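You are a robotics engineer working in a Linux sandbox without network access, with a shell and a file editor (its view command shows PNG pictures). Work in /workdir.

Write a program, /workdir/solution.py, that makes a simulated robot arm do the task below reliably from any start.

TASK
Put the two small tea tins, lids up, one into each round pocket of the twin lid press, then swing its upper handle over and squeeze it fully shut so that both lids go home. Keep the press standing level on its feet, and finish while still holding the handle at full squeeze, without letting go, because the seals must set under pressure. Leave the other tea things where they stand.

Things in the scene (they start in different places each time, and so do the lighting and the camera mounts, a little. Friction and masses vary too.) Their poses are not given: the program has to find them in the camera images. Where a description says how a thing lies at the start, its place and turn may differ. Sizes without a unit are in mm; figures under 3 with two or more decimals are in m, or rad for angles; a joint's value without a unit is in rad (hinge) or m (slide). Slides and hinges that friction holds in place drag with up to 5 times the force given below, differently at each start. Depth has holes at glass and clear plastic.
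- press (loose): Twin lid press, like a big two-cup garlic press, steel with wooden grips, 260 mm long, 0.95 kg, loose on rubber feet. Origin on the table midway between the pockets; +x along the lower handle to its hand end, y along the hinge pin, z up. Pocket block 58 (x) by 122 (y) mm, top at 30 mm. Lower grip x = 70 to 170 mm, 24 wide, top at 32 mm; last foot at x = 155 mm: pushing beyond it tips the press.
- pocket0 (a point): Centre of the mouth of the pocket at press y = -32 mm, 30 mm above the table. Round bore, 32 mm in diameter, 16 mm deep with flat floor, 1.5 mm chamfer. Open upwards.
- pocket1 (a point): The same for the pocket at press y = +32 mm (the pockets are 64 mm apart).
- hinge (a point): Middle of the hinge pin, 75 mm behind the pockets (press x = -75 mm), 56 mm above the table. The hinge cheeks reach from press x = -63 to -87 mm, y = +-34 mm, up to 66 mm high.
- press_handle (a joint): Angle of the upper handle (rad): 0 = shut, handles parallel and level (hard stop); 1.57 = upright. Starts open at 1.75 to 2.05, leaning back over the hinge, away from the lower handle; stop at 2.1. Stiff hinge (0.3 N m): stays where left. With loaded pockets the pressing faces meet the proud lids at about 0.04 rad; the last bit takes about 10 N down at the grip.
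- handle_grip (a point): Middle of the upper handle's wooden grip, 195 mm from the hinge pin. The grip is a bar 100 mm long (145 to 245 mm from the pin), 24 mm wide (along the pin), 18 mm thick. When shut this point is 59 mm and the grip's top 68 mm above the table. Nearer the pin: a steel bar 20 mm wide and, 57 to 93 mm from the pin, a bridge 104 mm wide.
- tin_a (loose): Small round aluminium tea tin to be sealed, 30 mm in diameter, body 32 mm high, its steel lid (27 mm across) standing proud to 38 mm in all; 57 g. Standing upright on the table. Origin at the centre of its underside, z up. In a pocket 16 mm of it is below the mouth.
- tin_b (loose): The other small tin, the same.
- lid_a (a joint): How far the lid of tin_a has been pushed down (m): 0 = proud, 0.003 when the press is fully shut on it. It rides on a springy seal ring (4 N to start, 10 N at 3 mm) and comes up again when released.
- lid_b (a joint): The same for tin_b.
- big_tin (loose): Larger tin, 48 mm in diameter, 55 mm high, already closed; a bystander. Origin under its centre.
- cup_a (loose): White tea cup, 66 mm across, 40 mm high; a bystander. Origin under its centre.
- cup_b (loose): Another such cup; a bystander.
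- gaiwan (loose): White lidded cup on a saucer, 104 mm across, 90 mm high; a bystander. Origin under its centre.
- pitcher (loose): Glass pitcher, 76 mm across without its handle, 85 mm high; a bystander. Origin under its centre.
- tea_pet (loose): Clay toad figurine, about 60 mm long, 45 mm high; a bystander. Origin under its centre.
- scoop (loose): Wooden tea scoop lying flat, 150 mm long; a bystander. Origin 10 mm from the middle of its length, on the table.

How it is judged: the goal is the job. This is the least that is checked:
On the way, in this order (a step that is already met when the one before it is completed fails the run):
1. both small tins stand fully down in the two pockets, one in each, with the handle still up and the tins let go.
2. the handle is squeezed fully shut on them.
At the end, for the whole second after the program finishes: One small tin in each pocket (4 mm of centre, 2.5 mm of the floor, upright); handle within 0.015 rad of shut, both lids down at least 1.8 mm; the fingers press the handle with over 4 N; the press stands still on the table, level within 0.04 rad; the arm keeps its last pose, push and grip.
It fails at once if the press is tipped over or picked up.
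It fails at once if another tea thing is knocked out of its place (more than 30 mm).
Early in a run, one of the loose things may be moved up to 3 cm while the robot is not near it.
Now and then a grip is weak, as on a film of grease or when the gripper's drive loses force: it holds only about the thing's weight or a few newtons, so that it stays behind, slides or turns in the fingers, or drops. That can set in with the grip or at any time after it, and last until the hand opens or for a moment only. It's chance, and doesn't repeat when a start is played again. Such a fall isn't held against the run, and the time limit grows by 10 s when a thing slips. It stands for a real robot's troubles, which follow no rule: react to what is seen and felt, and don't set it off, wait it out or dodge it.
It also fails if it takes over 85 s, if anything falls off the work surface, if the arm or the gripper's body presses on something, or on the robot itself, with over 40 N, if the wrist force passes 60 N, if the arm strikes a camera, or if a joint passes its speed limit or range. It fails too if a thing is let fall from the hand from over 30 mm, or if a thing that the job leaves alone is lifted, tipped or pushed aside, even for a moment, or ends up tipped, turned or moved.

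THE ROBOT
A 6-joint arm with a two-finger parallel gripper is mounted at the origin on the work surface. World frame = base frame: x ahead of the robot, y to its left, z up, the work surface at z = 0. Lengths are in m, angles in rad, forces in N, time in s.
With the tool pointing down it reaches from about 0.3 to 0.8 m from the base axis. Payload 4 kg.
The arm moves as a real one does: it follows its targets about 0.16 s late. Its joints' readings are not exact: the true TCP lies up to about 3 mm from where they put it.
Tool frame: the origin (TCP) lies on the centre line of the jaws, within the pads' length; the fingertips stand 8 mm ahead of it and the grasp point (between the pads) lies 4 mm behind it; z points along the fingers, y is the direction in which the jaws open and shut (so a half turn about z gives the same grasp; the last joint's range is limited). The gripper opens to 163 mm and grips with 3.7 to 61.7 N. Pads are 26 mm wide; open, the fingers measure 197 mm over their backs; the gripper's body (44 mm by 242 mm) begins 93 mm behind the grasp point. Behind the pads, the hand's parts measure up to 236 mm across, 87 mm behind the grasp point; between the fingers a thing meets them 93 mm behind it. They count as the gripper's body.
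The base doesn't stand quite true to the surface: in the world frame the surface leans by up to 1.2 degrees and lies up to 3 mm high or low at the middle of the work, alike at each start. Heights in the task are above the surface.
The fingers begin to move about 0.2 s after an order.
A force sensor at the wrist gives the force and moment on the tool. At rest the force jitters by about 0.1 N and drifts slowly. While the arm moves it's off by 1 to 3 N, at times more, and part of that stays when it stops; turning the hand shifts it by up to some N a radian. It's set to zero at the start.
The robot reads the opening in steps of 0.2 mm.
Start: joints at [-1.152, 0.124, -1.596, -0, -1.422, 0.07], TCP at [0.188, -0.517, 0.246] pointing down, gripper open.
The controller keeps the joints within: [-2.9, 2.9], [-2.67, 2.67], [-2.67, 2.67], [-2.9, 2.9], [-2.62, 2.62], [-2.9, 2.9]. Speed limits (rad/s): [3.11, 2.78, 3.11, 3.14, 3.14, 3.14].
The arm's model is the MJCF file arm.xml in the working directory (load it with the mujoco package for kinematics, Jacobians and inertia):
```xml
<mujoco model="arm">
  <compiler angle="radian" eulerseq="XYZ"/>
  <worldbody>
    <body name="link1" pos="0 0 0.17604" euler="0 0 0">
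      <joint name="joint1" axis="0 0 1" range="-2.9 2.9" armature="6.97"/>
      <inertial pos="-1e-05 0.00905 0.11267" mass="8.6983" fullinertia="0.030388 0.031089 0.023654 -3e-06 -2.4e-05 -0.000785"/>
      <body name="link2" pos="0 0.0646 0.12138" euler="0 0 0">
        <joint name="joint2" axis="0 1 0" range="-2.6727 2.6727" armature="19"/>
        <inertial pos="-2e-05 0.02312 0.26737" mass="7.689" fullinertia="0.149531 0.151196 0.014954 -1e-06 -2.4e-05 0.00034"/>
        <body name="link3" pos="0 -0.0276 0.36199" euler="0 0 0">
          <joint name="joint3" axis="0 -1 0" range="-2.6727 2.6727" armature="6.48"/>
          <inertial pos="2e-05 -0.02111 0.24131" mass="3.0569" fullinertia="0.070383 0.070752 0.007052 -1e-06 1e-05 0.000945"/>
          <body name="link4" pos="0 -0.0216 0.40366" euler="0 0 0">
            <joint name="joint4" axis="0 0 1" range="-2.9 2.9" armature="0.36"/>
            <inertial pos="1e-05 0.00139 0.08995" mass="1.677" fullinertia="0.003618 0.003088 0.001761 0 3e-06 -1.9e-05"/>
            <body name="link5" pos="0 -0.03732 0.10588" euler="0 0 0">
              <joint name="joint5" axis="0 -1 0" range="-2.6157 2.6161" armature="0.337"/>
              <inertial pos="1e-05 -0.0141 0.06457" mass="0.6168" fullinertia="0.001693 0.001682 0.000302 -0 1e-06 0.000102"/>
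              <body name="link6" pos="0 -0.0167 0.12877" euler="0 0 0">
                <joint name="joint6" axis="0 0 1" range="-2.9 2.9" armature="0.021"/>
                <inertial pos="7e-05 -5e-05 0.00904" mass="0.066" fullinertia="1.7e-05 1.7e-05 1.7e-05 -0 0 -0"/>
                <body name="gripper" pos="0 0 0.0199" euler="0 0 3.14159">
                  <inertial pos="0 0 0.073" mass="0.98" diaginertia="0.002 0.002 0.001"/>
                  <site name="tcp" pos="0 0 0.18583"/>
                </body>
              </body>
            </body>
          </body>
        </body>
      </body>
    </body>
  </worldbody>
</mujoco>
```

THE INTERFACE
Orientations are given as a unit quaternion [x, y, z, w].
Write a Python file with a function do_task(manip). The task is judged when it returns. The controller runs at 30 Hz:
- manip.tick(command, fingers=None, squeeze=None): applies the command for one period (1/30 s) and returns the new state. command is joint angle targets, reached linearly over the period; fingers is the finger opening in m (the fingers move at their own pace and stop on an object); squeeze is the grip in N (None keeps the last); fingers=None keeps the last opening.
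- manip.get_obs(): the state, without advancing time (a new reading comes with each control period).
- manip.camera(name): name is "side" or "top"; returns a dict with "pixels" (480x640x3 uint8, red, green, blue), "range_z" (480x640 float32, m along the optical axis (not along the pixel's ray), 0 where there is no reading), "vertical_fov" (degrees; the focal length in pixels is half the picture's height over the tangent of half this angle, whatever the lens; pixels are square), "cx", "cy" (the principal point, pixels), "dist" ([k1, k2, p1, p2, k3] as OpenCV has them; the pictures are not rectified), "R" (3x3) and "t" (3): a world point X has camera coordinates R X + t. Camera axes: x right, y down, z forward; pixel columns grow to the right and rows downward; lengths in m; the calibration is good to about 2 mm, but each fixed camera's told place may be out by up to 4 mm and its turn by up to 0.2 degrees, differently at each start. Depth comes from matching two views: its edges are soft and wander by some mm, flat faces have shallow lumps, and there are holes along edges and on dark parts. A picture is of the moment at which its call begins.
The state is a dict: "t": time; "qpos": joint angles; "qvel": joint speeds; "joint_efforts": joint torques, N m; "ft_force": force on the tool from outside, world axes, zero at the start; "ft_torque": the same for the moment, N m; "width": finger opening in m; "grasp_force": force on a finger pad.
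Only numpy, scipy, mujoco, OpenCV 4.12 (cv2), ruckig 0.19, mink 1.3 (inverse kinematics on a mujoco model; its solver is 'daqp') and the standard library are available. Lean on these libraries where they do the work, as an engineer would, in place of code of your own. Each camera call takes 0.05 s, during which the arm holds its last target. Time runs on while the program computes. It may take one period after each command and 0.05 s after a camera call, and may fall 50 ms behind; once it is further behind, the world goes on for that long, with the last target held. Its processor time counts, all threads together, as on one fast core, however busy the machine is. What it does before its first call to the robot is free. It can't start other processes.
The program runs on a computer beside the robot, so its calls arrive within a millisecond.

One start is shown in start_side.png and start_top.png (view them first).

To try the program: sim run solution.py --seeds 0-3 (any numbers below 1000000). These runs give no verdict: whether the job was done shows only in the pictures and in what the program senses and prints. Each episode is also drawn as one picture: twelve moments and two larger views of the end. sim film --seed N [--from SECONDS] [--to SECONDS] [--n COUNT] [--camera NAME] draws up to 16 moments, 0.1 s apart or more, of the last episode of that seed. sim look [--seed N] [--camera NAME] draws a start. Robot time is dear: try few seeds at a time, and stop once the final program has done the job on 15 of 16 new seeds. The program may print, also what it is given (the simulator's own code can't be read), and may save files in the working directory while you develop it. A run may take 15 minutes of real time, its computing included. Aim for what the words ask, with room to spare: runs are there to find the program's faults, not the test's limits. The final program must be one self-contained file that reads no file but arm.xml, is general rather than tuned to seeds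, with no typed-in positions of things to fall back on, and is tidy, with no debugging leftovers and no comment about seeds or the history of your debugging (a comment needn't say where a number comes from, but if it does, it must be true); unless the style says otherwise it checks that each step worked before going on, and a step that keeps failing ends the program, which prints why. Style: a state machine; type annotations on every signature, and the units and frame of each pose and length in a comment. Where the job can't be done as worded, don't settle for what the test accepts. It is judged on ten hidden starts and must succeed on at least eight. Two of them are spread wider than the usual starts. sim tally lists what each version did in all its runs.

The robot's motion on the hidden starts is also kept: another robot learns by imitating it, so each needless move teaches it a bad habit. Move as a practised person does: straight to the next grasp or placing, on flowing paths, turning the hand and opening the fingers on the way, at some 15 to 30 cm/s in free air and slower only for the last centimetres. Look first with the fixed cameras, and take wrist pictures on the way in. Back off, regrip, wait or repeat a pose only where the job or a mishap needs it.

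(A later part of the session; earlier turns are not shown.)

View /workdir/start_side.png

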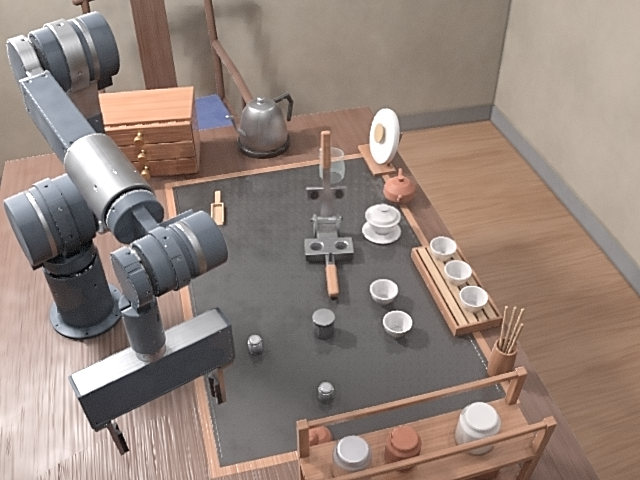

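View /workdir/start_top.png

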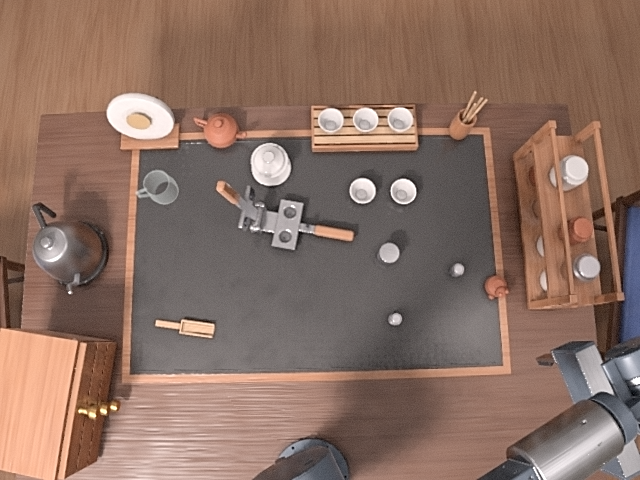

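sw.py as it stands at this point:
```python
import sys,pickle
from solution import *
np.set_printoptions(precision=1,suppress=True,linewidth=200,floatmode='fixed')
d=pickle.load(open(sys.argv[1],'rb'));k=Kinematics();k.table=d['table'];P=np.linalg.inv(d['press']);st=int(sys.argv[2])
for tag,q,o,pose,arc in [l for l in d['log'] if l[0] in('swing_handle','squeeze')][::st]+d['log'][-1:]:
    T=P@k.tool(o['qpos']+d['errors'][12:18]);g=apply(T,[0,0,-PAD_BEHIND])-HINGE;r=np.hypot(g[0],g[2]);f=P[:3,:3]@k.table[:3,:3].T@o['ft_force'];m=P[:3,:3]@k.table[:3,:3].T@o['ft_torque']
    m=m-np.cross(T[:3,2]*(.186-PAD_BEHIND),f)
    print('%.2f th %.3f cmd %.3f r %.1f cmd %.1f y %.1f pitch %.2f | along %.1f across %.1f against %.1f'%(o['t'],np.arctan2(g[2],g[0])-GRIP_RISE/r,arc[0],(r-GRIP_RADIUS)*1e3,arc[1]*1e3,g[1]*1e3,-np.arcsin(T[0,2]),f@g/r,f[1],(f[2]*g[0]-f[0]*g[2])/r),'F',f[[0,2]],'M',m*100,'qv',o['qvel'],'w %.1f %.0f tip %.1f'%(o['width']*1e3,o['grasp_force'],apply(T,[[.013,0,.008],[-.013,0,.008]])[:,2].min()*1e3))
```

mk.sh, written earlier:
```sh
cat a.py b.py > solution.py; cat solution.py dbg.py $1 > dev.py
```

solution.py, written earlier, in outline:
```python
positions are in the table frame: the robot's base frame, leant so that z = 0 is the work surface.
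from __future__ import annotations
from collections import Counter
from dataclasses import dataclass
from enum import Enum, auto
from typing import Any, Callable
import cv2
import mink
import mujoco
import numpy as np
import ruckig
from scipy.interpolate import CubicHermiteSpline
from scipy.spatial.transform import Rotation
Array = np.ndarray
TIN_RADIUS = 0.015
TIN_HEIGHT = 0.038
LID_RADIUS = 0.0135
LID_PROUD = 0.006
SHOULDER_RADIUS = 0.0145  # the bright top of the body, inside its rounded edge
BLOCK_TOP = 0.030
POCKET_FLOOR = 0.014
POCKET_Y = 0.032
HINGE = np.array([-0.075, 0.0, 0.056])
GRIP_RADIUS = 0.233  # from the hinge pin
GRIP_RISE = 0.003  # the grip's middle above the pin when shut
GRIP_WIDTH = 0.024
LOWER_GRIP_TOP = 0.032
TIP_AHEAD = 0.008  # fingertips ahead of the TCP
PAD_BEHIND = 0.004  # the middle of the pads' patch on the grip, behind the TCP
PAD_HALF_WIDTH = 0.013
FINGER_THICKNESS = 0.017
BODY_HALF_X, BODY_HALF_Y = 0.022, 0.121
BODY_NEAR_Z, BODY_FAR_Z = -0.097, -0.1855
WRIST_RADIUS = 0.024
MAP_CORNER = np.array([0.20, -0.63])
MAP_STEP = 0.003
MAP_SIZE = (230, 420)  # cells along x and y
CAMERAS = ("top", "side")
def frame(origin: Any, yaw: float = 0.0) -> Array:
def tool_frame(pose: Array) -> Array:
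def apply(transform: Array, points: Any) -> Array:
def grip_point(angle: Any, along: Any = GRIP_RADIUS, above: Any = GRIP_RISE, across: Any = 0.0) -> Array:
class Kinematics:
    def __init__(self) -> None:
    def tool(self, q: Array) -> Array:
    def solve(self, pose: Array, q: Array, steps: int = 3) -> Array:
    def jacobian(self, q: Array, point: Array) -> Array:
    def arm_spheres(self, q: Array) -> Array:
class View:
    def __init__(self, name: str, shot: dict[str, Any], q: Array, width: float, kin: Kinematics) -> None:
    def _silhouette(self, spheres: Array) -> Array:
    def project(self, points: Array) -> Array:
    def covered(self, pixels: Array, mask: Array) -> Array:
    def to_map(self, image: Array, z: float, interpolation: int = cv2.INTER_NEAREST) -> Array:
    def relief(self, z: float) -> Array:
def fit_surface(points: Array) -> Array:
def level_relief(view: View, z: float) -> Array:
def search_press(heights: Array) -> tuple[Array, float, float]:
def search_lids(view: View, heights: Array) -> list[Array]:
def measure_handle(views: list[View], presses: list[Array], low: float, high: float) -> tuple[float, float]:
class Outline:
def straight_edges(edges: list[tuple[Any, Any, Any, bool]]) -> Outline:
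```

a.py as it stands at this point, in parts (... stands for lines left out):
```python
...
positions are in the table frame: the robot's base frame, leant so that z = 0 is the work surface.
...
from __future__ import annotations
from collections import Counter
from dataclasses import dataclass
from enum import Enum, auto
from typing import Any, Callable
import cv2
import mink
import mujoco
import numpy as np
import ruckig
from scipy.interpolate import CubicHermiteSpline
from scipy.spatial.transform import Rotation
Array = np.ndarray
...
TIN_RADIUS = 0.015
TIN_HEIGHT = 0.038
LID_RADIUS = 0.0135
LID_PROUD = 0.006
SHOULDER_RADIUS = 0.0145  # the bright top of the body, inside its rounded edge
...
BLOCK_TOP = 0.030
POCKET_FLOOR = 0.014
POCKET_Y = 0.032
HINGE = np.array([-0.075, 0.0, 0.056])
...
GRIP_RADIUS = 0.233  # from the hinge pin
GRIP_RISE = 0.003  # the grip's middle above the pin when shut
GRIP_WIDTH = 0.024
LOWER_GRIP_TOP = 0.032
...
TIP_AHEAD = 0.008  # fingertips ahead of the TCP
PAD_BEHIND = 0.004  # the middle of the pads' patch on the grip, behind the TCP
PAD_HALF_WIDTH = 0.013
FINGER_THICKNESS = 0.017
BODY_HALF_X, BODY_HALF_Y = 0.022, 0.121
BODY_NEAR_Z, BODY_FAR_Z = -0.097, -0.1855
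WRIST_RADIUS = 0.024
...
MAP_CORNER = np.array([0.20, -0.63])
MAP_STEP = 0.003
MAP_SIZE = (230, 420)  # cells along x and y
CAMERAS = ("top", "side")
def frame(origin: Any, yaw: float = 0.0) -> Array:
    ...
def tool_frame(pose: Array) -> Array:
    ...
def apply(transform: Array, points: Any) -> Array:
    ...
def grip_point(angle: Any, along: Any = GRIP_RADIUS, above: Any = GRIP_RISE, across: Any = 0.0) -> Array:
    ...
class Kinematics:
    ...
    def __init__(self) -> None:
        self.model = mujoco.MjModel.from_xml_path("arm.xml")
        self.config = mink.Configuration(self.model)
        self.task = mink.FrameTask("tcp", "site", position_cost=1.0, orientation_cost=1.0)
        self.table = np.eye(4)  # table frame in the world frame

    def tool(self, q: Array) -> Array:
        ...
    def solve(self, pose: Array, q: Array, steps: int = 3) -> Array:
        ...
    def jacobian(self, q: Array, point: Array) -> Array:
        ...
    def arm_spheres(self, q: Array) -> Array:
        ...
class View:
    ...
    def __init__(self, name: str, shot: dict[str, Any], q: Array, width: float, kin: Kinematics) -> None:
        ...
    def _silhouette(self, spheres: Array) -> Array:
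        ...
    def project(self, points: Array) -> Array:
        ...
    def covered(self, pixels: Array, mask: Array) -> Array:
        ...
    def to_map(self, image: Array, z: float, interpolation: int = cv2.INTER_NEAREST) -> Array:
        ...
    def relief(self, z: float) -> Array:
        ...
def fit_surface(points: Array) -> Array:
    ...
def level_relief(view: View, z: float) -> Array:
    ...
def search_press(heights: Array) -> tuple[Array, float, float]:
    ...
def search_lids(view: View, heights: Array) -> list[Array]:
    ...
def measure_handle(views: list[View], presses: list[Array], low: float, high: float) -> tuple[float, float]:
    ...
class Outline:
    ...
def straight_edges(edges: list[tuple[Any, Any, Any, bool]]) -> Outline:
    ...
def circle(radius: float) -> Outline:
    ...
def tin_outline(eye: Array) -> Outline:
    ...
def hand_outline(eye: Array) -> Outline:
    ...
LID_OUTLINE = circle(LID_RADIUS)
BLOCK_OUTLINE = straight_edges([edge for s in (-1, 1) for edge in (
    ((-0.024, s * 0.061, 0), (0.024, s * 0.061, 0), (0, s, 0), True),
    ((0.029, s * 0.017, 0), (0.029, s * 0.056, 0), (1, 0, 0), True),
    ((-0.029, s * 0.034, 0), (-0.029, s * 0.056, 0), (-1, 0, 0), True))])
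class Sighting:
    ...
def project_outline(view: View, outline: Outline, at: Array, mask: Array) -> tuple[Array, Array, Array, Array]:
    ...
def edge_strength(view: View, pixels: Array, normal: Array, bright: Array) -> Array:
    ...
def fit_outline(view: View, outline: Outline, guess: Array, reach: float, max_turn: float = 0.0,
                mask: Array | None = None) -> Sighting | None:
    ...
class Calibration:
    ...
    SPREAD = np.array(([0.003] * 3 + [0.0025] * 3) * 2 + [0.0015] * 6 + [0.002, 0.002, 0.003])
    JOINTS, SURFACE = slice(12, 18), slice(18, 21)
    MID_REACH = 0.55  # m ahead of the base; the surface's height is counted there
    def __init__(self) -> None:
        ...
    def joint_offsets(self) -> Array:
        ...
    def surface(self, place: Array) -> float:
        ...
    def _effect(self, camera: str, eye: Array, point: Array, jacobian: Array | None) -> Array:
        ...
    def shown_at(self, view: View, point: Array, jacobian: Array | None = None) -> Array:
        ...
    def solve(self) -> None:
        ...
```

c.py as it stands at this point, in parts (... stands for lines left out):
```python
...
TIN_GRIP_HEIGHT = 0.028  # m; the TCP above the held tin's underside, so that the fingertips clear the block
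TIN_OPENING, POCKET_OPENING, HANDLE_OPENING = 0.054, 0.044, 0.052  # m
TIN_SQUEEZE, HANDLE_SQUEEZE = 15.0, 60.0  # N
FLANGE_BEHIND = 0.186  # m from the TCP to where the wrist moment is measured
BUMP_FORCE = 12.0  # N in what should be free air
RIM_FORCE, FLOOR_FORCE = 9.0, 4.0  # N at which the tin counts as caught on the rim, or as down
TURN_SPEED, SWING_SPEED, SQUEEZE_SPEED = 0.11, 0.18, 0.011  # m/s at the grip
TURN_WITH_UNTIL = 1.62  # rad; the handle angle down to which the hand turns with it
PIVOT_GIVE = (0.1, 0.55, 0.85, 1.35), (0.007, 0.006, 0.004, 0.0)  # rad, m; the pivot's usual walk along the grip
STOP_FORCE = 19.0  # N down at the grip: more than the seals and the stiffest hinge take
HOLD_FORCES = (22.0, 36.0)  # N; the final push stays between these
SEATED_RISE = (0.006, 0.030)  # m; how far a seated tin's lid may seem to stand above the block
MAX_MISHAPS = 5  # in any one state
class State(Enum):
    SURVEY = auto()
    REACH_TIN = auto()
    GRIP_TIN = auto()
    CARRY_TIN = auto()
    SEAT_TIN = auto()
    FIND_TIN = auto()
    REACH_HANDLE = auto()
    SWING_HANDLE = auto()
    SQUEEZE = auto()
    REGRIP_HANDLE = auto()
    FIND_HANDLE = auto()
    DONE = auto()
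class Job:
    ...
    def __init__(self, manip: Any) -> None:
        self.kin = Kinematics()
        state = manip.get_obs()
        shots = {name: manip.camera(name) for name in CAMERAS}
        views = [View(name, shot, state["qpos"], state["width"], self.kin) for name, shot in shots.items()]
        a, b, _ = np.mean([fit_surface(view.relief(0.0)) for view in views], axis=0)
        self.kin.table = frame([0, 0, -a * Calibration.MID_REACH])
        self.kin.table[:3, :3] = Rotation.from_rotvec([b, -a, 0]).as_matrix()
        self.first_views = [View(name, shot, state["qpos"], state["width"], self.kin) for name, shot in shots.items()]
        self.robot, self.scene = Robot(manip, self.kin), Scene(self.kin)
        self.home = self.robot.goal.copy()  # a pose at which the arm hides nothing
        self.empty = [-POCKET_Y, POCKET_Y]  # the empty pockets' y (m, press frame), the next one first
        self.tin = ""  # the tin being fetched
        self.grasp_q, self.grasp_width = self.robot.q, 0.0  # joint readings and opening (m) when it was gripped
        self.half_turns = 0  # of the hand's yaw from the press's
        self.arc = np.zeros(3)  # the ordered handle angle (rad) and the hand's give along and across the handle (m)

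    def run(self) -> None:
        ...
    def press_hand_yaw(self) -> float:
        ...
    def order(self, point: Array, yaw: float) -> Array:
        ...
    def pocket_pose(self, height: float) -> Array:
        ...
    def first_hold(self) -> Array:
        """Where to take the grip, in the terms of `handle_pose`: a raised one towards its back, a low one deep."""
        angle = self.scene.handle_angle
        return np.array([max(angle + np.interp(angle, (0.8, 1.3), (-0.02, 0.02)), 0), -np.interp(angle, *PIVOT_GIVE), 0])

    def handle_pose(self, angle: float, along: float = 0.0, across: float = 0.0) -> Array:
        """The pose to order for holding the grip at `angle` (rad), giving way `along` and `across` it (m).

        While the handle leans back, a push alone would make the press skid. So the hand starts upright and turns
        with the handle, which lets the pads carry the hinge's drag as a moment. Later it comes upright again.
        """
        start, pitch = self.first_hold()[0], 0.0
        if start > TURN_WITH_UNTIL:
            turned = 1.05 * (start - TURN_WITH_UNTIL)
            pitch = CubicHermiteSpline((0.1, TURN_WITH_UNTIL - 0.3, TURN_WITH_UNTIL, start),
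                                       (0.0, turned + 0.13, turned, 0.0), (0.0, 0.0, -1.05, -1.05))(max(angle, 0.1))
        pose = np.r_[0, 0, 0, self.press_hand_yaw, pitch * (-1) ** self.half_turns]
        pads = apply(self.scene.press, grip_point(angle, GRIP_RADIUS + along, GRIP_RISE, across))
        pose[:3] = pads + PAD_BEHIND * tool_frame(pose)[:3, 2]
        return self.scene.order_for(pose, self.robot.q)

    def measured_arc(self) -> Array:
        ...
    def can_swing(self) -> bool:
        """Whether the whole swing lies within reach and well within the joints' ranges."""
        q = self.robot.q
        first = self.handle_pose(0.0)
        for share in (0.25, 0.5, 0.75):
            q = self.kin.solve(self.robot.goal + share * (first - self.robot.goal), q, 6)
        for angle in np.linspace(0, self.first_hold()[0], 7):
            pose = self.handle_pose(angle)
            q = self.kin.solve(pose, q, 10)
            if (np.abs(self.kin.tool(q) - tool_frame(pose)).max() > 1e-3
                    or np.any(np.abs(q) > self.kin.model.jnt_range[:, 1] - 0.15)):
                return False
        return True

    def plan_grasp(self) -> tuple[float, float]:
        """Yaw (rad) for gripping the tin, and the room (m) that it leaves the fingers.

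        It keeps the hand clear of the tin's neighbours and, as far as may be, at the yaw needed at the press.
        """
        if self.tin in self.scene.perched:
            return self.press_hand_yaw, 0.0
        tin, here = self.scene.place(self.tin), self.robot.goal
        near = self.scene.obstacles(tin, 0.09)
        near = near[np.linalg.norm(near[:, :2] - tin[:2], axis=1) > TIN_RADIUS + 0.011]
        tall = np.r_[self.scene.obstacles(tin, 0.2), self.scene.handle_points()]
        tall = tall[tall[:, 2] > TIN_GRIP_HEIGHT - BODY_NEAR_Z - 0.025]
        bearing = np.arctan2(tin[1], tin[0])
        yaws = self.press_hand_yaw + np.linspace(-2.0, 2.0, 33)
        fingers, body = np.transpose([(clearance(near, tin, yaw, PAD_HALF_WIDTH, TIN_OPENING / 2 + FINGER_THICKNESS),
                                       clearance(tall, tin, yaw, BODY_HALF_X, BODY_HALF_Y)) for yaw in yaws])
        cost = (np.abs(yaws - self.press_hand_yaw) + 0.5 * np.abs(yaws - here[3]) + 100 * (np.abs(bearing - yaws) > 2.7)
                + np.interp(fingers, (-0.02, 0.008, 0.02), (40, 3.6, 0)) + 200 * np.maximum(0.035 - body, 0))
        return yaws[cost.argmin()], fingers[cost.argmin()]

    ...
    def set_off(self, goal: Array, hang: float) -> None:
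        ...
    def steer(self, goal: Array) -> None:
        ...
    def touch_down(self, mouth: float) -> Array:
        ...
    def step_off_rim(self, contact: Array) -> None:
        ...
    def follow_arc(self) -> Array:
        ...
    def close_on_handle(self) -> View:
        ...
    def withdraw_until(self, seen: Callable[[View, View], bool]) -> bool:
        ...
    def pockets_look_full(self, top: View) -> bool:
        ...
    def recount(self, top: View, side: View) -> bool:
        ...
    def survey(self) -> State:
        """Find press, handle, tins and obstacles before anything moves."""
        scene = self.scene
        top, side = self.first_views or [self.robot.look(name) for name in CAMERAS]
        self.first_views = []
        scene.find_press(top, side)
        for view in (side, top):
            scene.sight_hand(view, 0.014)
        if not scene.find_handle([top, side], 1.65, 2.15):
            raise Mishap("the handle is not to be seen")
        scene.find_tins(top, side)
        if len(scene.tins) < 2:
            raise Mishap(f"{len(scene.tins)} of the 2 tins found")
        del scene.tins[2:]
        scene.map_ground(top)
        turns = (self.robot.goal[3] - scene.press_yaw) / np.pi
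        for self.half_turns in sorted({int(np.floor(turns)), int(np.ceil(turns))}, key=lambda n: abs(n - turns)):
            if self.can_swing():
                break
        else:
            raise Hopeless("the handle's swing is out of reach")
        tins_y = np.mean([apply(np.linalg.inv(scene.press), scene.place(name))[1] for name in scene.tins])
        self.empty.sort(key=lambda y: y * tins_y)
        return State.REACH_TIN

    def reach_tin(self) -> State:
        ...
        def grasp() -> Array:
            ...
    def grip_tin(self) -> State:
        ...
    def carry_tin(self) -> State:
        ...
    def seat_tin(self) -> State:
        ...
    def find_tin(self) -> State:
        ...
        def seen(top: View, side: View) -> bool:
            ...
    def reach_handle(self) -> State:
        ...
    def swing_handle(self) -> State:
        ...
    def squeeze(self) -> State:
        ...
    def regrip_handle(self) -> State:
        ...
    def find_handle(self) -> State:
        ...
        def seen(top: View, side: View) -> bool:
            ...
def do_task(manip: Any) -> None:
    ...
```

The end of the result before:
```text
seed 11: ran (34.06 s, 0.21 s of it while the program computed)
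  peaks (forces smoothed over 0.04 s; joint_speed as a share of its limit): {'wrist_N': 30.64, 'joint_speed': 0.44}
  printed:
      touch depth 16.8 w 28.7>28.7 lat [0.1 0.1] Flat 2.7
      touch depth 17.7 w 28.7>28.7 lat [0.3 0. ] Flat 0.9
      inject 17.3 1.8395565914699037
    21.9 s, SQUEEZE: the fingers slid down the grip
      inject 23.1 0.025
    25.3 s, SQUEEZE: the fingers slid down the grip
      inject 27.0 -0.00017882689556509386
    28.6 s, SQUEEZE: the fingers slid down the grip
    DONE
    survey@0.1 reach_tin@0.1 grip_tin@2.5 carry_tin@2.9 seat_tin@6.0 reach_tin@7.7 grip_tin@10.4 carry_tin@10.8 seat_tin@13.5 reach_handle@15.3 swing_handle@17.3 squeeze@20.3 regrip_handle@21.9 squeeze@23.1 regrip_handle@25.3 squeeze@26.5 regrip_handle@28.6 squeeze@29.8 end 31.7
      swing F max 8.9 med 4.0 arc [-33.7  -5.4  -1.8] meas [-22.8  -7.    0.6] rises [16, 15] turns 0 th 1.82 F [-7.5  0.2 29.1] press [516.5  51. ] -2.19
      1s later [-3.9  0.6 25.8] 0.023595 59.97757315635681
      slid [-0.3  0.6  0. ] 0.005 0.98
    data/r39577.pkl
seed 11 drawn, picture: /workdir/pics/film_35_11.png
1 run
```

```bash
cd /workdir && python sw.py data/r39577.pkl 8 | cut -c1-112,165-200
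```

```text
17.34 th 1.836 cmd 1.840 r 0.6 cmd -1.5 y 0.4 pitch 0.00 | along 1.0 across 1.0 against -0.9 F [0.6 1.2] M [14.29 4 tip 268.6
17.61 th 1.840 cmd 1.768 r -0.5 cmd -2.6 y -0.4 pitch 0.02 | along 8.0 across 2.9 against 2.6 F [-4.7  7.0] M [123.9 4 tip 267.1
17.88 th 1.730 cmd 1.642 r -1.8 cmd -3.8 y -1.4 pitch 0.13 | along 2.4 across 2.2 against 1.5 F [-1.8  2.1] M [124.1 4 tip 270.2
18.14 th 1.603 cmd 1.516 r -2.1 cmd -5.3 y -0.6 pitch 0.26 | along 6.2 across 1.9 against 0.8 F [-1.1  6.2] M [123.9 4 tip 271.7
18.41 th 1.463 cmd 1.336 r -3.8 cmd -6.2 y -0.3 pitch 0.34 | along 6.5 across 0.3 against 1.3 F [-0.6  6.6] M [ 23.9 4 tip 268.6
18.68 th 1.263 cmd 1.130 r -5.6 cmd -5.5 y 0.4 pitch 0.36 | along 1.4 across -2.7 against 1.3 F [-0.9  1.7] M [-24.1 4 tip 257.8
18.94 th 1.046 cmd 0.924 r -6.4 cmd -4.7 y 0.3 pitch 0.31 | along -2.7 across -1.5 against 1.2 F [-2.4 -1.8] M [.1 4 tip 238.1
19.21 th 0.834 cmd 0.718 r -5.1 cmd -4.3 y -0.2 pitch 0.23 | along -5.1 across -0.5 against 2.2 F [-5.0 -2.3] M 0] w 24.1 4 tip 212.2
19.48 th 0.633 cmd 0.512 r -3.7 cmd -3.8 y 0.6 pitch 0.15 | along -0.9 across -1.1 against 0.9 F [-1.3  0.2] M [ 24.1 4 tip 180.3
19.74 th 0.419 cmd 0.306 r -3.1 cmd -3.6 y 0.8 pitch 0.06 | along -3.0 across -1.8 against 1.1 F [-3.2 -0.3] M [] w 24.3 4 tip 139.4
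20.01 th 0.216 cmd 0.101 r -3.5 cmd -3.2 y 0.9 pitch 0.01 | along -1.2 across -0.0 against 1.4 F [-1.5  1.1] M [.1 4 tip 96.0
20.27 th 0.041 cmd 0.006 r -4.4 cmd -3.2 y 0.4 pitch -0.00 | along -0.8 across 4.8 against 6.1 F [-1.2  6.1] M [ 24.1 4 tip 56.3
20.54 th 0.004 cmd -0.005 r -4.3 cmd -3.2 y 0.5 pitch -0.00 | along 0.1 across -0.8 against 7.9 F [-0.1  7.9] M w 24.1 4 tip 47.9
20.81 th -0.009 cmd -0.017 r -4.3 cmd -3.2 y 0.5 pitch -0.00 | along 0.2 across -1.0 against 7.9 F [0.1 7.9] M [ 24.1 4 tip 44.9
21.07 th -0.022 cmd -0.030 r -4.3 cmd -3.2 y 0.5 pitch -0.00 | along 0.2 across -0.7 against 7.7 F [0.3 7.7] M [ 24.1 4 tip 42.0
21.34 th -0.034 cmd -0.042 r -4.3 cmd -3.2 y 0.5 pitch -0.00 | along 0.0 across -0.2 against 7.3 F [0.2 7.3] M [.1 4 tip 39.2
21.61 th -0.047 cmd -0.055 r -4.2 cmd -3.3 y 0.6 pitch -0.00 | along -0.2 across -0.2 against 6.8 F [0.0 6.8] M w 23.9 4 tip 36.2
21.88 th -0.060 cmd -0.068 r -4.1 cmd -3.3 y 0.6 pitch -0.00 | along -0.4 across -0.4 against 6.5 F [-0.1  6.5] ] w 23.9 4 tip 33.3
23.36 th 0.025 cmd 0.016 r -6.8 cmd -7.0 y 0.4 pitch 0.00 | along -1.2 across 2.9 against 1.0 F [-1.2  1.0] M [124.1 4 tip 52.7
23.62 th 0.014 cmd 0.003 r -7.0 cmd -6.8 y 0.5 pitch -0.00 | along 6.1 across -1.9 against 4.1 F [6.0 4.3] M [ 74.1 4 tip 50.2
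23.89 th 0.004 cmd -0.010 r -7.1 cmd -6.3 y 0.6 pitch -0.00 | along 5.2 across -4.2 against 5.1 F [5.1 5.2] M [-24.1 4 tip 47.8
24.16 th -0.008 cmd -0.022 r -7.1 cmd -6.0 y 0.6 pitch 0.00 | along 3.3 across -3.6 against 5.5 F [3.3 5.5] M [-24.1 4 tip 45.2
24.43 th -0.020 cmd -0.035 r -7.2 cmd -5.8 y 0.6 pitch 0.00 | along 2.3 across -3.8 against 7.4 F [2.3 7.4] M [ 24.1 4 tip 42.5
24.69 th -0.032 cmd -0.047 r -7.4 cmd -5.7 y 0.6 pitch 0.00 | along 0.5 across -3.8 against 7.4 F [0.6 7.3] M [61 4 tip 39.8
24.96 th -0.044 cmd -0.060 r -7.4 cmd -5.7 y 0.6 pitch 0.00 | along 0.1 across -2.6 against 6.8 F [0.4 6.7] M [41 4 tip 37.0
25.23 th -0.057 cmd -0.073 r -7.3 cmd -5.7 y 0.6 pitch 0.00 | along -0.1 across -1.9 against 6.5 F [0.2 6.5] M [.9 4 tip 34.2
26.68 th 0.027 cmd 0.019 r -7.5 cmd -7.2 y 0.6 pitch 0.00 | along -3.4 across -2.6 against 1.0 F [-3.5  0.8] M [ 23.6 60 tip 53.1
26.94 th 0.018 cmd 0.006 r -7.5 cmd -7.3 y 0.6 pitch 0.00 | along 3.5 across -3.4 against 5.4 F [3.3 5.5] M [17..6 60 tip 51.1
27.21 th 0.004 cmd -0.006 r -7.6 cmd -7.0 y 0.7 pitch 0.00 | along 2.9 across -2.2 against 4.9 F [2.8 4.9] M [-14.1 4 tip 48.0
27.48 th -0.009 cmd -0.019 r -7.6 cmd -6.8 y 0.6 pitch 0.00 | along 2.9 across -0.6 against 5.9 F [2.9 5.9] M [71 4 tip 45.0
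27.74 th -0.021 cmd -0.032 r -7.7 cmd -6.6 y 0.7 pitch 0.00 | along 1.6 across -1.4 against 7.7 F [1.6 7.7] M [81 4 tip 42.3
28.01 th -0.033 cmd -0.044 r -7.7 cmd -6.6 y 0.7 pitch 0.00 | along -0.2 across -1.8 against 7.5 F [-0.1  7.5] M w 24.1 4 tip 39.5
28.27 th -0.046 cmd -0.057 r -7.6 cmd -6.6 y 0.7 pitch 0.00 | along -0.2 across -1.4 against 7.3 F [0.1 7.3] M [ 24.1 4 tip 36.7
28.54 th -0.058 cmd -0.069 r -7.5 cmd -6.6 y 0.7 pitch 0.00 | along -0.5 across -1.2 against 6.6 F [-0.2  6.6] M w 23.9 4 tip 33.8
30.02 th 0.026 cmd 0.017 r -7.3 cmd -7.1 y 0.5 pitch 0.00 | along -2.7 across 0.7 against 1.2 F [-2.8  1.1] M [123.6 60 tip 53.0
30.29 th 0.016 cmd 0.005 r -7.3 cmd -7.2 y 0.6 pitch -0.00 | along 1.7 across -3.0 against 5.9 F [1.5 5.9] M [153.6 60 tip 50.7
30.56 th 0.007 cmd -0.008 r -7.3 cmd -7.0 y 0.6 pitch -0.00 | along 4.4 across -5.5 against 8.4 F [4.3 8.5] M [ 23.6 60 tip 48.5
30.82 th -0.005 cmd -0.021 r -7.2 cmd -6.6 y 0.6 pitch -0.00 | along 5.2 across -4.0 against 9.7 F [5.2 9.7] M [ 23.6 60 tip 45.9
31.09 th -0.016 cmd -0.033 r -7.1 cmd -6.2 y 0.6 pitch -0.00 | along 5.3 across -3.1 against 11.0 F [ 5.3 11.0] ] w 23.6 60 tip 43.3
31.36 th -0.023 cmd -0.034 r -7.0 cmd -5.8 y 0.7 pitch -0.00 | along 5.0 across -7.2 against 29.7 F [ 5.3 29.6] ] w 23.6 60 tip 41.8
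31.62 th -0.023 cmd -0.034 r -7.0 cmd -5.4 y 0.7 pitch -0.00 | along 4.9 across -7.1 against 29.6 F [ 5.2 29.6] ] w 23.6 60 tip 41.8
32.66 th -0.023 cmd -0.034 r -7.0 cmd -5.4 y 0.6 pitch 0.00 | along 1.8 across -3.9 against 25.7 F [ 2.1 25.7] M w 23.6 60 tip 41.8
```

```bash
cd /workdir && cat > hw2.py <<'E'
def HOOK(job,sp):
    r=job.robot;tk=r.tick;st=dict(n=0,on=0)
    def tick(*a):
        if sp.tag in('swing_handle',) and not st['on'] and st['n']<len(WEAK) and job.arc[0]<WEAK[st['n']]:
            st['n']+=1;st['on']=16;print('  inject %.1f'%r.state['t'],job.arc[0])
        if st['on']:
            st['on']-=1;r.fingers=.029 if st['on'] else 0.
        tk(*a)
    r.tick=tick
    fh=job.scene.find_handle
    def find(*a):
        x=fh(*a);print('  handle %.1f'%r.state['t'],x,'%.2f'%job.scene.handle_angle);return x
    job.scene.find_handle=find
E
(cat hw2.py; echo "WEAK=[1.7,.9]") > hy.py; sh mk.sh hy.py; sim run dev.py --seeds 12-13
```

```text
seed 12: ran (39.78 s, 0.21 s of it while the program computed)
  peaks (forces smoothed over 0.04 s; joint_speed as a share of its limit): {'wrist_N': 26.58, 'joint_speed': 0.27}
  printed:
      handle 0.1 True 1.86
      handle 2.8 True 1.86
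      touch depth 15.4 w 28.5>28.5 lat [-0. -0.] Flat 1.1
      handle 10.3 True 1.86
      touch depth 15.6 w 28.5>28.5 lat [-0. -0.] Flat 1.2
      inject 17.2 1.6975485786983284
    18.0 s, SWING_HANDLE: the thing has left the fingers
      handle 19.4 False 1.86
      handle 19.9 False 1.86
      handle 20.4 False 1.86
      handle 20.8 True 1.69
      inject 25.8 0.8955069775069007
    26.6 s, SWING_HANDLE: the thing has left the fingers
      handle 28.0 False 1.69
      handle 28.4 False 1.69
      handle 28.9 False 1.69
      handle 29.4 True 0.90
    DONE
    survey@0.1 reach_tin@0.1 grip_tin@2.6 carry_tin@3.0 seat_tin@6.2 reach_tin@7.8 grip_tin@10.1 carry_tin@10.5 seat_tin@13.1 reach_handle@14.7 swing_handle@16.7 find_handle@18.0 reach_handle@21.0 swing_handle@24.4 find_handle@26.6 reach_handle@29.6 swing_handle@32.9 squeeze@34.2 end 37.4
      swing F max 22.6 med 9.2 arc [-29.2   2.2  -1.6] meas [-23.8   3.5  -0.7] rises [17, 18, 19, 22] turns 0 th 0.90 F [-4.8  0.9 25.4] press [629.6 145.4] -1.64
      1s later [-3.2  1.  26.8] 0.023595 59.9603408575058
      slid [-2.4 -0.7  0. ] 0.021 0.97
    data/r31554.pkl
seed 13: ran (39.34 s, 0.21 s of it while the program computed)
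  peaks (forces smoothed over 0.04 s; joint_speed as a share of its limit): {'wrist_N': 30.41, 'joint_speed': 0.44}
  printed:
      handle 0.1 True 1.79
      handle 2.9 True 1.79
      touch depth 15.8 w 28.5>28.5 lat [0. 0.] Flat 1.5
      handle 10.1 True 1.79
      touch depth 15.8 w 28.5>28.5 lat [0.1 0. ] Flat 2.1
      inject 16.8 1.6945974998574085
    17.6 s, SWING_HANDLE: the thing has left the fingers
      handle 18.9 False 1.79
      handle 19.4 False 1.79
      handle 19.9 False 1.79
      handle 20.3 True 1.68
      inject 25.3 0.8888568692261463
    26.1 s, SWING_HANDLE: the thing has left the fingers
      handle 27.5 False 1.68
      handle 28.0 False 1.68
      handle 28.4 False 1.68
      handle 28.9 True 0.89
    DONE
    survey@0.1 reach_tin@0.1 grip_tin@2.7 carry_tin@3.1 seat_tin@5.9 reach_tin@7.6 grip_tin@9.9 carry_tin@10.3 seat_tin@12.8 reach_handle@14.4 swing_handle@16.4 find_handle@17.6 reach_handle@20.5 swing_handle@23.9 find_handle@26.1 reach_handle@29.1 swing_handle@32.4 squeeze@33.8 end 36.9
      swing F max 32.0 med 8.7 arc [-29.6   6.1  -2.2] meas [-22.3   2.4  -0.2] rises [23, 22, 24, 19] turns 0 th 0.89 F [-4.6 -0.8 29.4] press [507.8 139.4] -1.61
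      1s later [-4.1 -0.7 29.6] 0.023595 59.96448755264282
      slid [-1.  -0.3  0. ] -0.002 0.99
    data/r39617.pkl
seed 12 drawn, picture: /workdir/pics/film_37_12.png
seed 13 drawn, picture: /workdir/pics/film_37_13.png
2 run
```

```bash
cd /workdir && cat > reach.py <<'E'
import pickle,glob
from solution import *
for f in glob.glob('data/r*.pkl'):
    try: d=pickle.load(open(f,'rb'))
    except Exception: continue
    print(np.round(d['press'][:2,3],2),'%.2f'%d['yaw'],[tuple(np.round(p,2).tolist()) for n,p in d['places'].items() if n in('tin1','tin2')])
s=d['shots']
class M:
    def get_obs(_): return s[0][2]
    def camera(_,n): return [x[3] for x in s[:2] if x[1]==n][0]
j=Job(M());j.survey()
for n in CAMERAS: c=M().camera(n);print(n,-c['R'].T@c['t'])
for th in (2.05,):
 for yaw in (-.4,-.8,-1.2,-1.6,-2.0,-2.4,-2.8):
  print('yaw',yaw)
  for y in(-.15,0,.1,.2,.28):
    row=''
    for x in np.arange(.36,.77,.04):
        j.scene.cal.places['press']=np.array([x,y]);j.scene.press_yaw=yaw;j.scene.handle_angle=th
        t=(j.robot.goal[3]-yaw)/np.pi;r='.'
        for j.half_turns in sorted({int(np.floor(t)),int(np.ceil(t))},key=lambda n:abs(n-t)):
            if j.can_swing(): r=str(abs(j.half_turns));break
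        row+=r
    print('  y',y,row)
print(j.robot.goal)
E
python reach.py
```

```text
[ 0.48 -0.04] -2.24 [(0.51, -0.3), (0.57, -0.4)]
[0.44 0.15] -1.48 [(0.57, -0.36), (0.44, -0.41)]
[0.58 0.18] -2.01 [(0.39, -0.29), (0.47, -0.37)]
[0.61 0.23] -0.81 [(0.52, -0.36), (0.58, -0.24)]
[0.48 0.12] -1.38 [(0.45, -0.32), (0.48, -0.41)]
[0.54 0.16] -1.86 [(0.63, -0.32), (0.54, -0.38)]
[ 0.46 -0.05] -1.83 [(0.55, -0.35), (0.49, -0.26)]
[0.58 0.17] -1.97 [(0.55, -0.32), (0.5, -0.4)]
[0.63 0.15] -1.64 [(0.49, -0.2), (0.54, -0.44)]
[0.62 0.16] -1.72 [(0.61, -0.37), (0.34, -0.25)]
[0.51 0.14] -1.61 [(0.58, -0.22), (0.52, -0.33)]
[0.52 0.05] -2.19 [(0.48, -0.41), (0.6, -0.39)]
[ 0.61 -0.02] -2.03 [(0.57, -0.39), (0.44, -0.32)]
top [ 0.39075061 -0.05046973  1.29865104]
side [ 0.2986236  -1.13672942  1.1645736 ]
yaw -0.4
  y -0.15 0000000....
  y 0 0000000....
  y 0.1 00000000...
  y 0.2 0000000....
  y 0.28 0000000....
yaw -0.8
  y -0.15 0000000....
  y 0 00000000...
  y 0.1 000000000..
  y 0.2 000000000..
  y 0.28 00000000...
yaw -1.2
  y -0.15 000000000..
  y 0 0000000000.
  y 0.1 0000000000.
  y 0.2 0000000000.
  y 0.28 0000000000.
yaw -1.6
  y -0.15 0000000000.
  y 0 00000000000
  y 0.1 0000000000.
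  y 0.2 000000000..
  y 0.28 00000000...
yaw -2.0
  y -0.15 0000000000.
  y 0 000000000..
  y 0.1 000000000..
  y 0.2 10000000...
  y 0.28 1110000....
yaw -2.4
  y -0.15 00000000...
  y 0 .0000000...
  y 0.1 .1111100...
  y 0.2 .111111....
  y 0.28 111111.....
yaw -2.8
  y -0.15 1111111....
  y 0 ..11111....
  y 0.1 ..11111....
  y 0.2 .11111.....
  y 0.28 111111.....
[ 0.18450925 -0.51778521  0.23766397 -1.22198966  0.00234256]
```

```bash
cd /workdir && python - <<'E'
s=open('a.py').read()
s=s.replace("""        self.config = mink.Configuration(self.model)
        self.task = mink.FrameTask("tcp", "site", position_cost=1.0, orientation_cost=1.0)
""","""        self.model.joint("joint3").range[1] = -0.25  # rad; never straighten the elbow: rather tilt the hand
        self.config = mink.Configuration(self.model)
        self.task = mink.FrameTask("tcp", "site", position_cost=1.0, orientation_cost=0.2)
""")
open('a.py','w').write(s)
s=open('c.py').read()
s=s.replace("""        self.half_turns = 0  # of the hand's yaw from the press's
""","""        self.half_turns = 0  # of the hand's yaw from the press's
        self.reach_tilt = 0.0  # rad; the hand's pitch when it takes the raised handle
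""")
s=s.replace("""        start, pitch = self.first_hold()[0], 0.0
        if start > TURN_WITH_UNTIL:
            turned = 1.05 * (start - TURN_WITH_UNTIL)
            pitch = CubicHermiteSpline((0.1, TURN_WITH_UNTIL - 0.3, TURN_WITH_UNTIL, start),
                                       (0.0, turned + 0.13, turned, 0.0), (0.0, 0.0, -1.05, -1.05))(max(angle, 0.1))
""","""        start, tilt = self.first_hold()[0], self.reach_tilt
        pitch = np.interp(angle, (0.1, TURN_WITH_UNTIL), (0.0, tilt))
        if start > TURN_WITH_UNTIL:
            turned = tilt + 1.05 * (start - TURN_WITH_UNTIL)
            pitch = CubicHermiteSpline((0.1, TURN_WITH_UNTIL - 0.3, TURN_WITH_UNTIL, start),
                                       (0.0, turned + 0.13, turned, tilt), (0.0, 0.0, -1.05, -1.05))(max(angle, 0.1))
""")
s=s.replace("So the hand starts upright and turns\n        with the handle, which","So at first the hand turns\n        with the handle, which").replace("Later it comes upright again.","Later it comes upright.")
s=s.replace("""            if (np.abs(self.kin.tool(q) - tool_frame(pose)).max() > 1e-3
                    or np.any(np.abs(q) > self.kin.model.jnt_range[:, 1] - 0.15)):
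""","""            margin = np.abs(q[:, None] - self.kin.model.jnt_range).min()  # rad
            if np.abs(self.kin.tool(q) - tool_frame(pose)).max() > 1e-3 or margin < 0.15:
""")
a=s.index("        turns = (self.robot.goal[3]");b=s.index("        tins_y =")
s=s[:a]+"        self.plan_swing()\n"+s[b:]
s=s.replace("    def plan_grasp(",'''    def plan_swing(self) -> None:
        """Choose the least tilt and then the least turn of the hand with which the swing can be made."""
        turns = (self.robot.goal[3] - self.scene.press_yaw) / np.pi
        for tilt in (0.0, 0.2, 0.4):
            for half_turns in sorted({int(np.floor(turns)), int(np.ceil(turns))}, key=lambda n: abs(n - turns)):
                self.reach_tilt, self.half_turns = tilt, half_turns
                if self.can_swing():
                    return
        raise Hopeless("the handle's swing is out of reach")

    def plan_grasp(''')
open('c.py','w').write(s)
s=open('reach.py').read()
a=s.index("        t=(j");b=s.index("        row+=r")
s=s[:a]+"""        try: j.plan_swing();r='0ab1AB'[round(j.reach_tilt/.2)+3*abs(j.half_turns)]
        except Hopeless: r='.'
"""+s[b:]
s=s.replace("    print(np.round(d","    (np.round(d")
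open('reach.py','w').write(s)
E
sh mk.sh; python reach.py
```

```text
top [ 0.39075061 -0.05046973  1.29865104]
side [ 0.2986236  -1.13672942  1.1645736 ]
yaw -0.4
  y -0.15 000000.....
  y 0 0000000....
  y 0.1 0000000....
  y 0.2 0000000....
  y 0.28 000000.....
yaw -0.8
  y -0.15 0000000....
  y 0 00000000...
  y 0.1 00000000...
  y 0.2 00000000...
  y 0.28 00000000...
yaw -1.2
  y -0.15 00000000...
  y 0 000000000..
  y 0.1 0000000000.
  y 0.2 0000000000.
  y 0.28 0000000000.
yaw -1.6
  y -0.15 0000000000.
  y 0 00000000000
  y 0.1 0000000000a
  y 0.2 000000000a.
  y 0.28 0000000aab.
yaw -2.0
  y -0.15 000000000ab
  y 0 000000000ab
  y 0.1 00000000abb
  y 0.2 1000000aab.
  y 0.28 111000aab..
yaw -2.4
  y -0.15 00000000ab.
  y 0 .0000000ab.
  y 0.1 .111110aab.
  y 0.2 .11111AABb.
  y 0.28 11111AABB..
yaw -2.8
  y -0.15 1111111ABB.
  y 0 ..11111AAB.
  y 0.1 ..11111ABB.
  y 0.2 .11111AAB..
  y 0.28 11111AABB..
[ 0.18450925 -0.51778521  0.23766397 -1.22198966  0.00234256]
```

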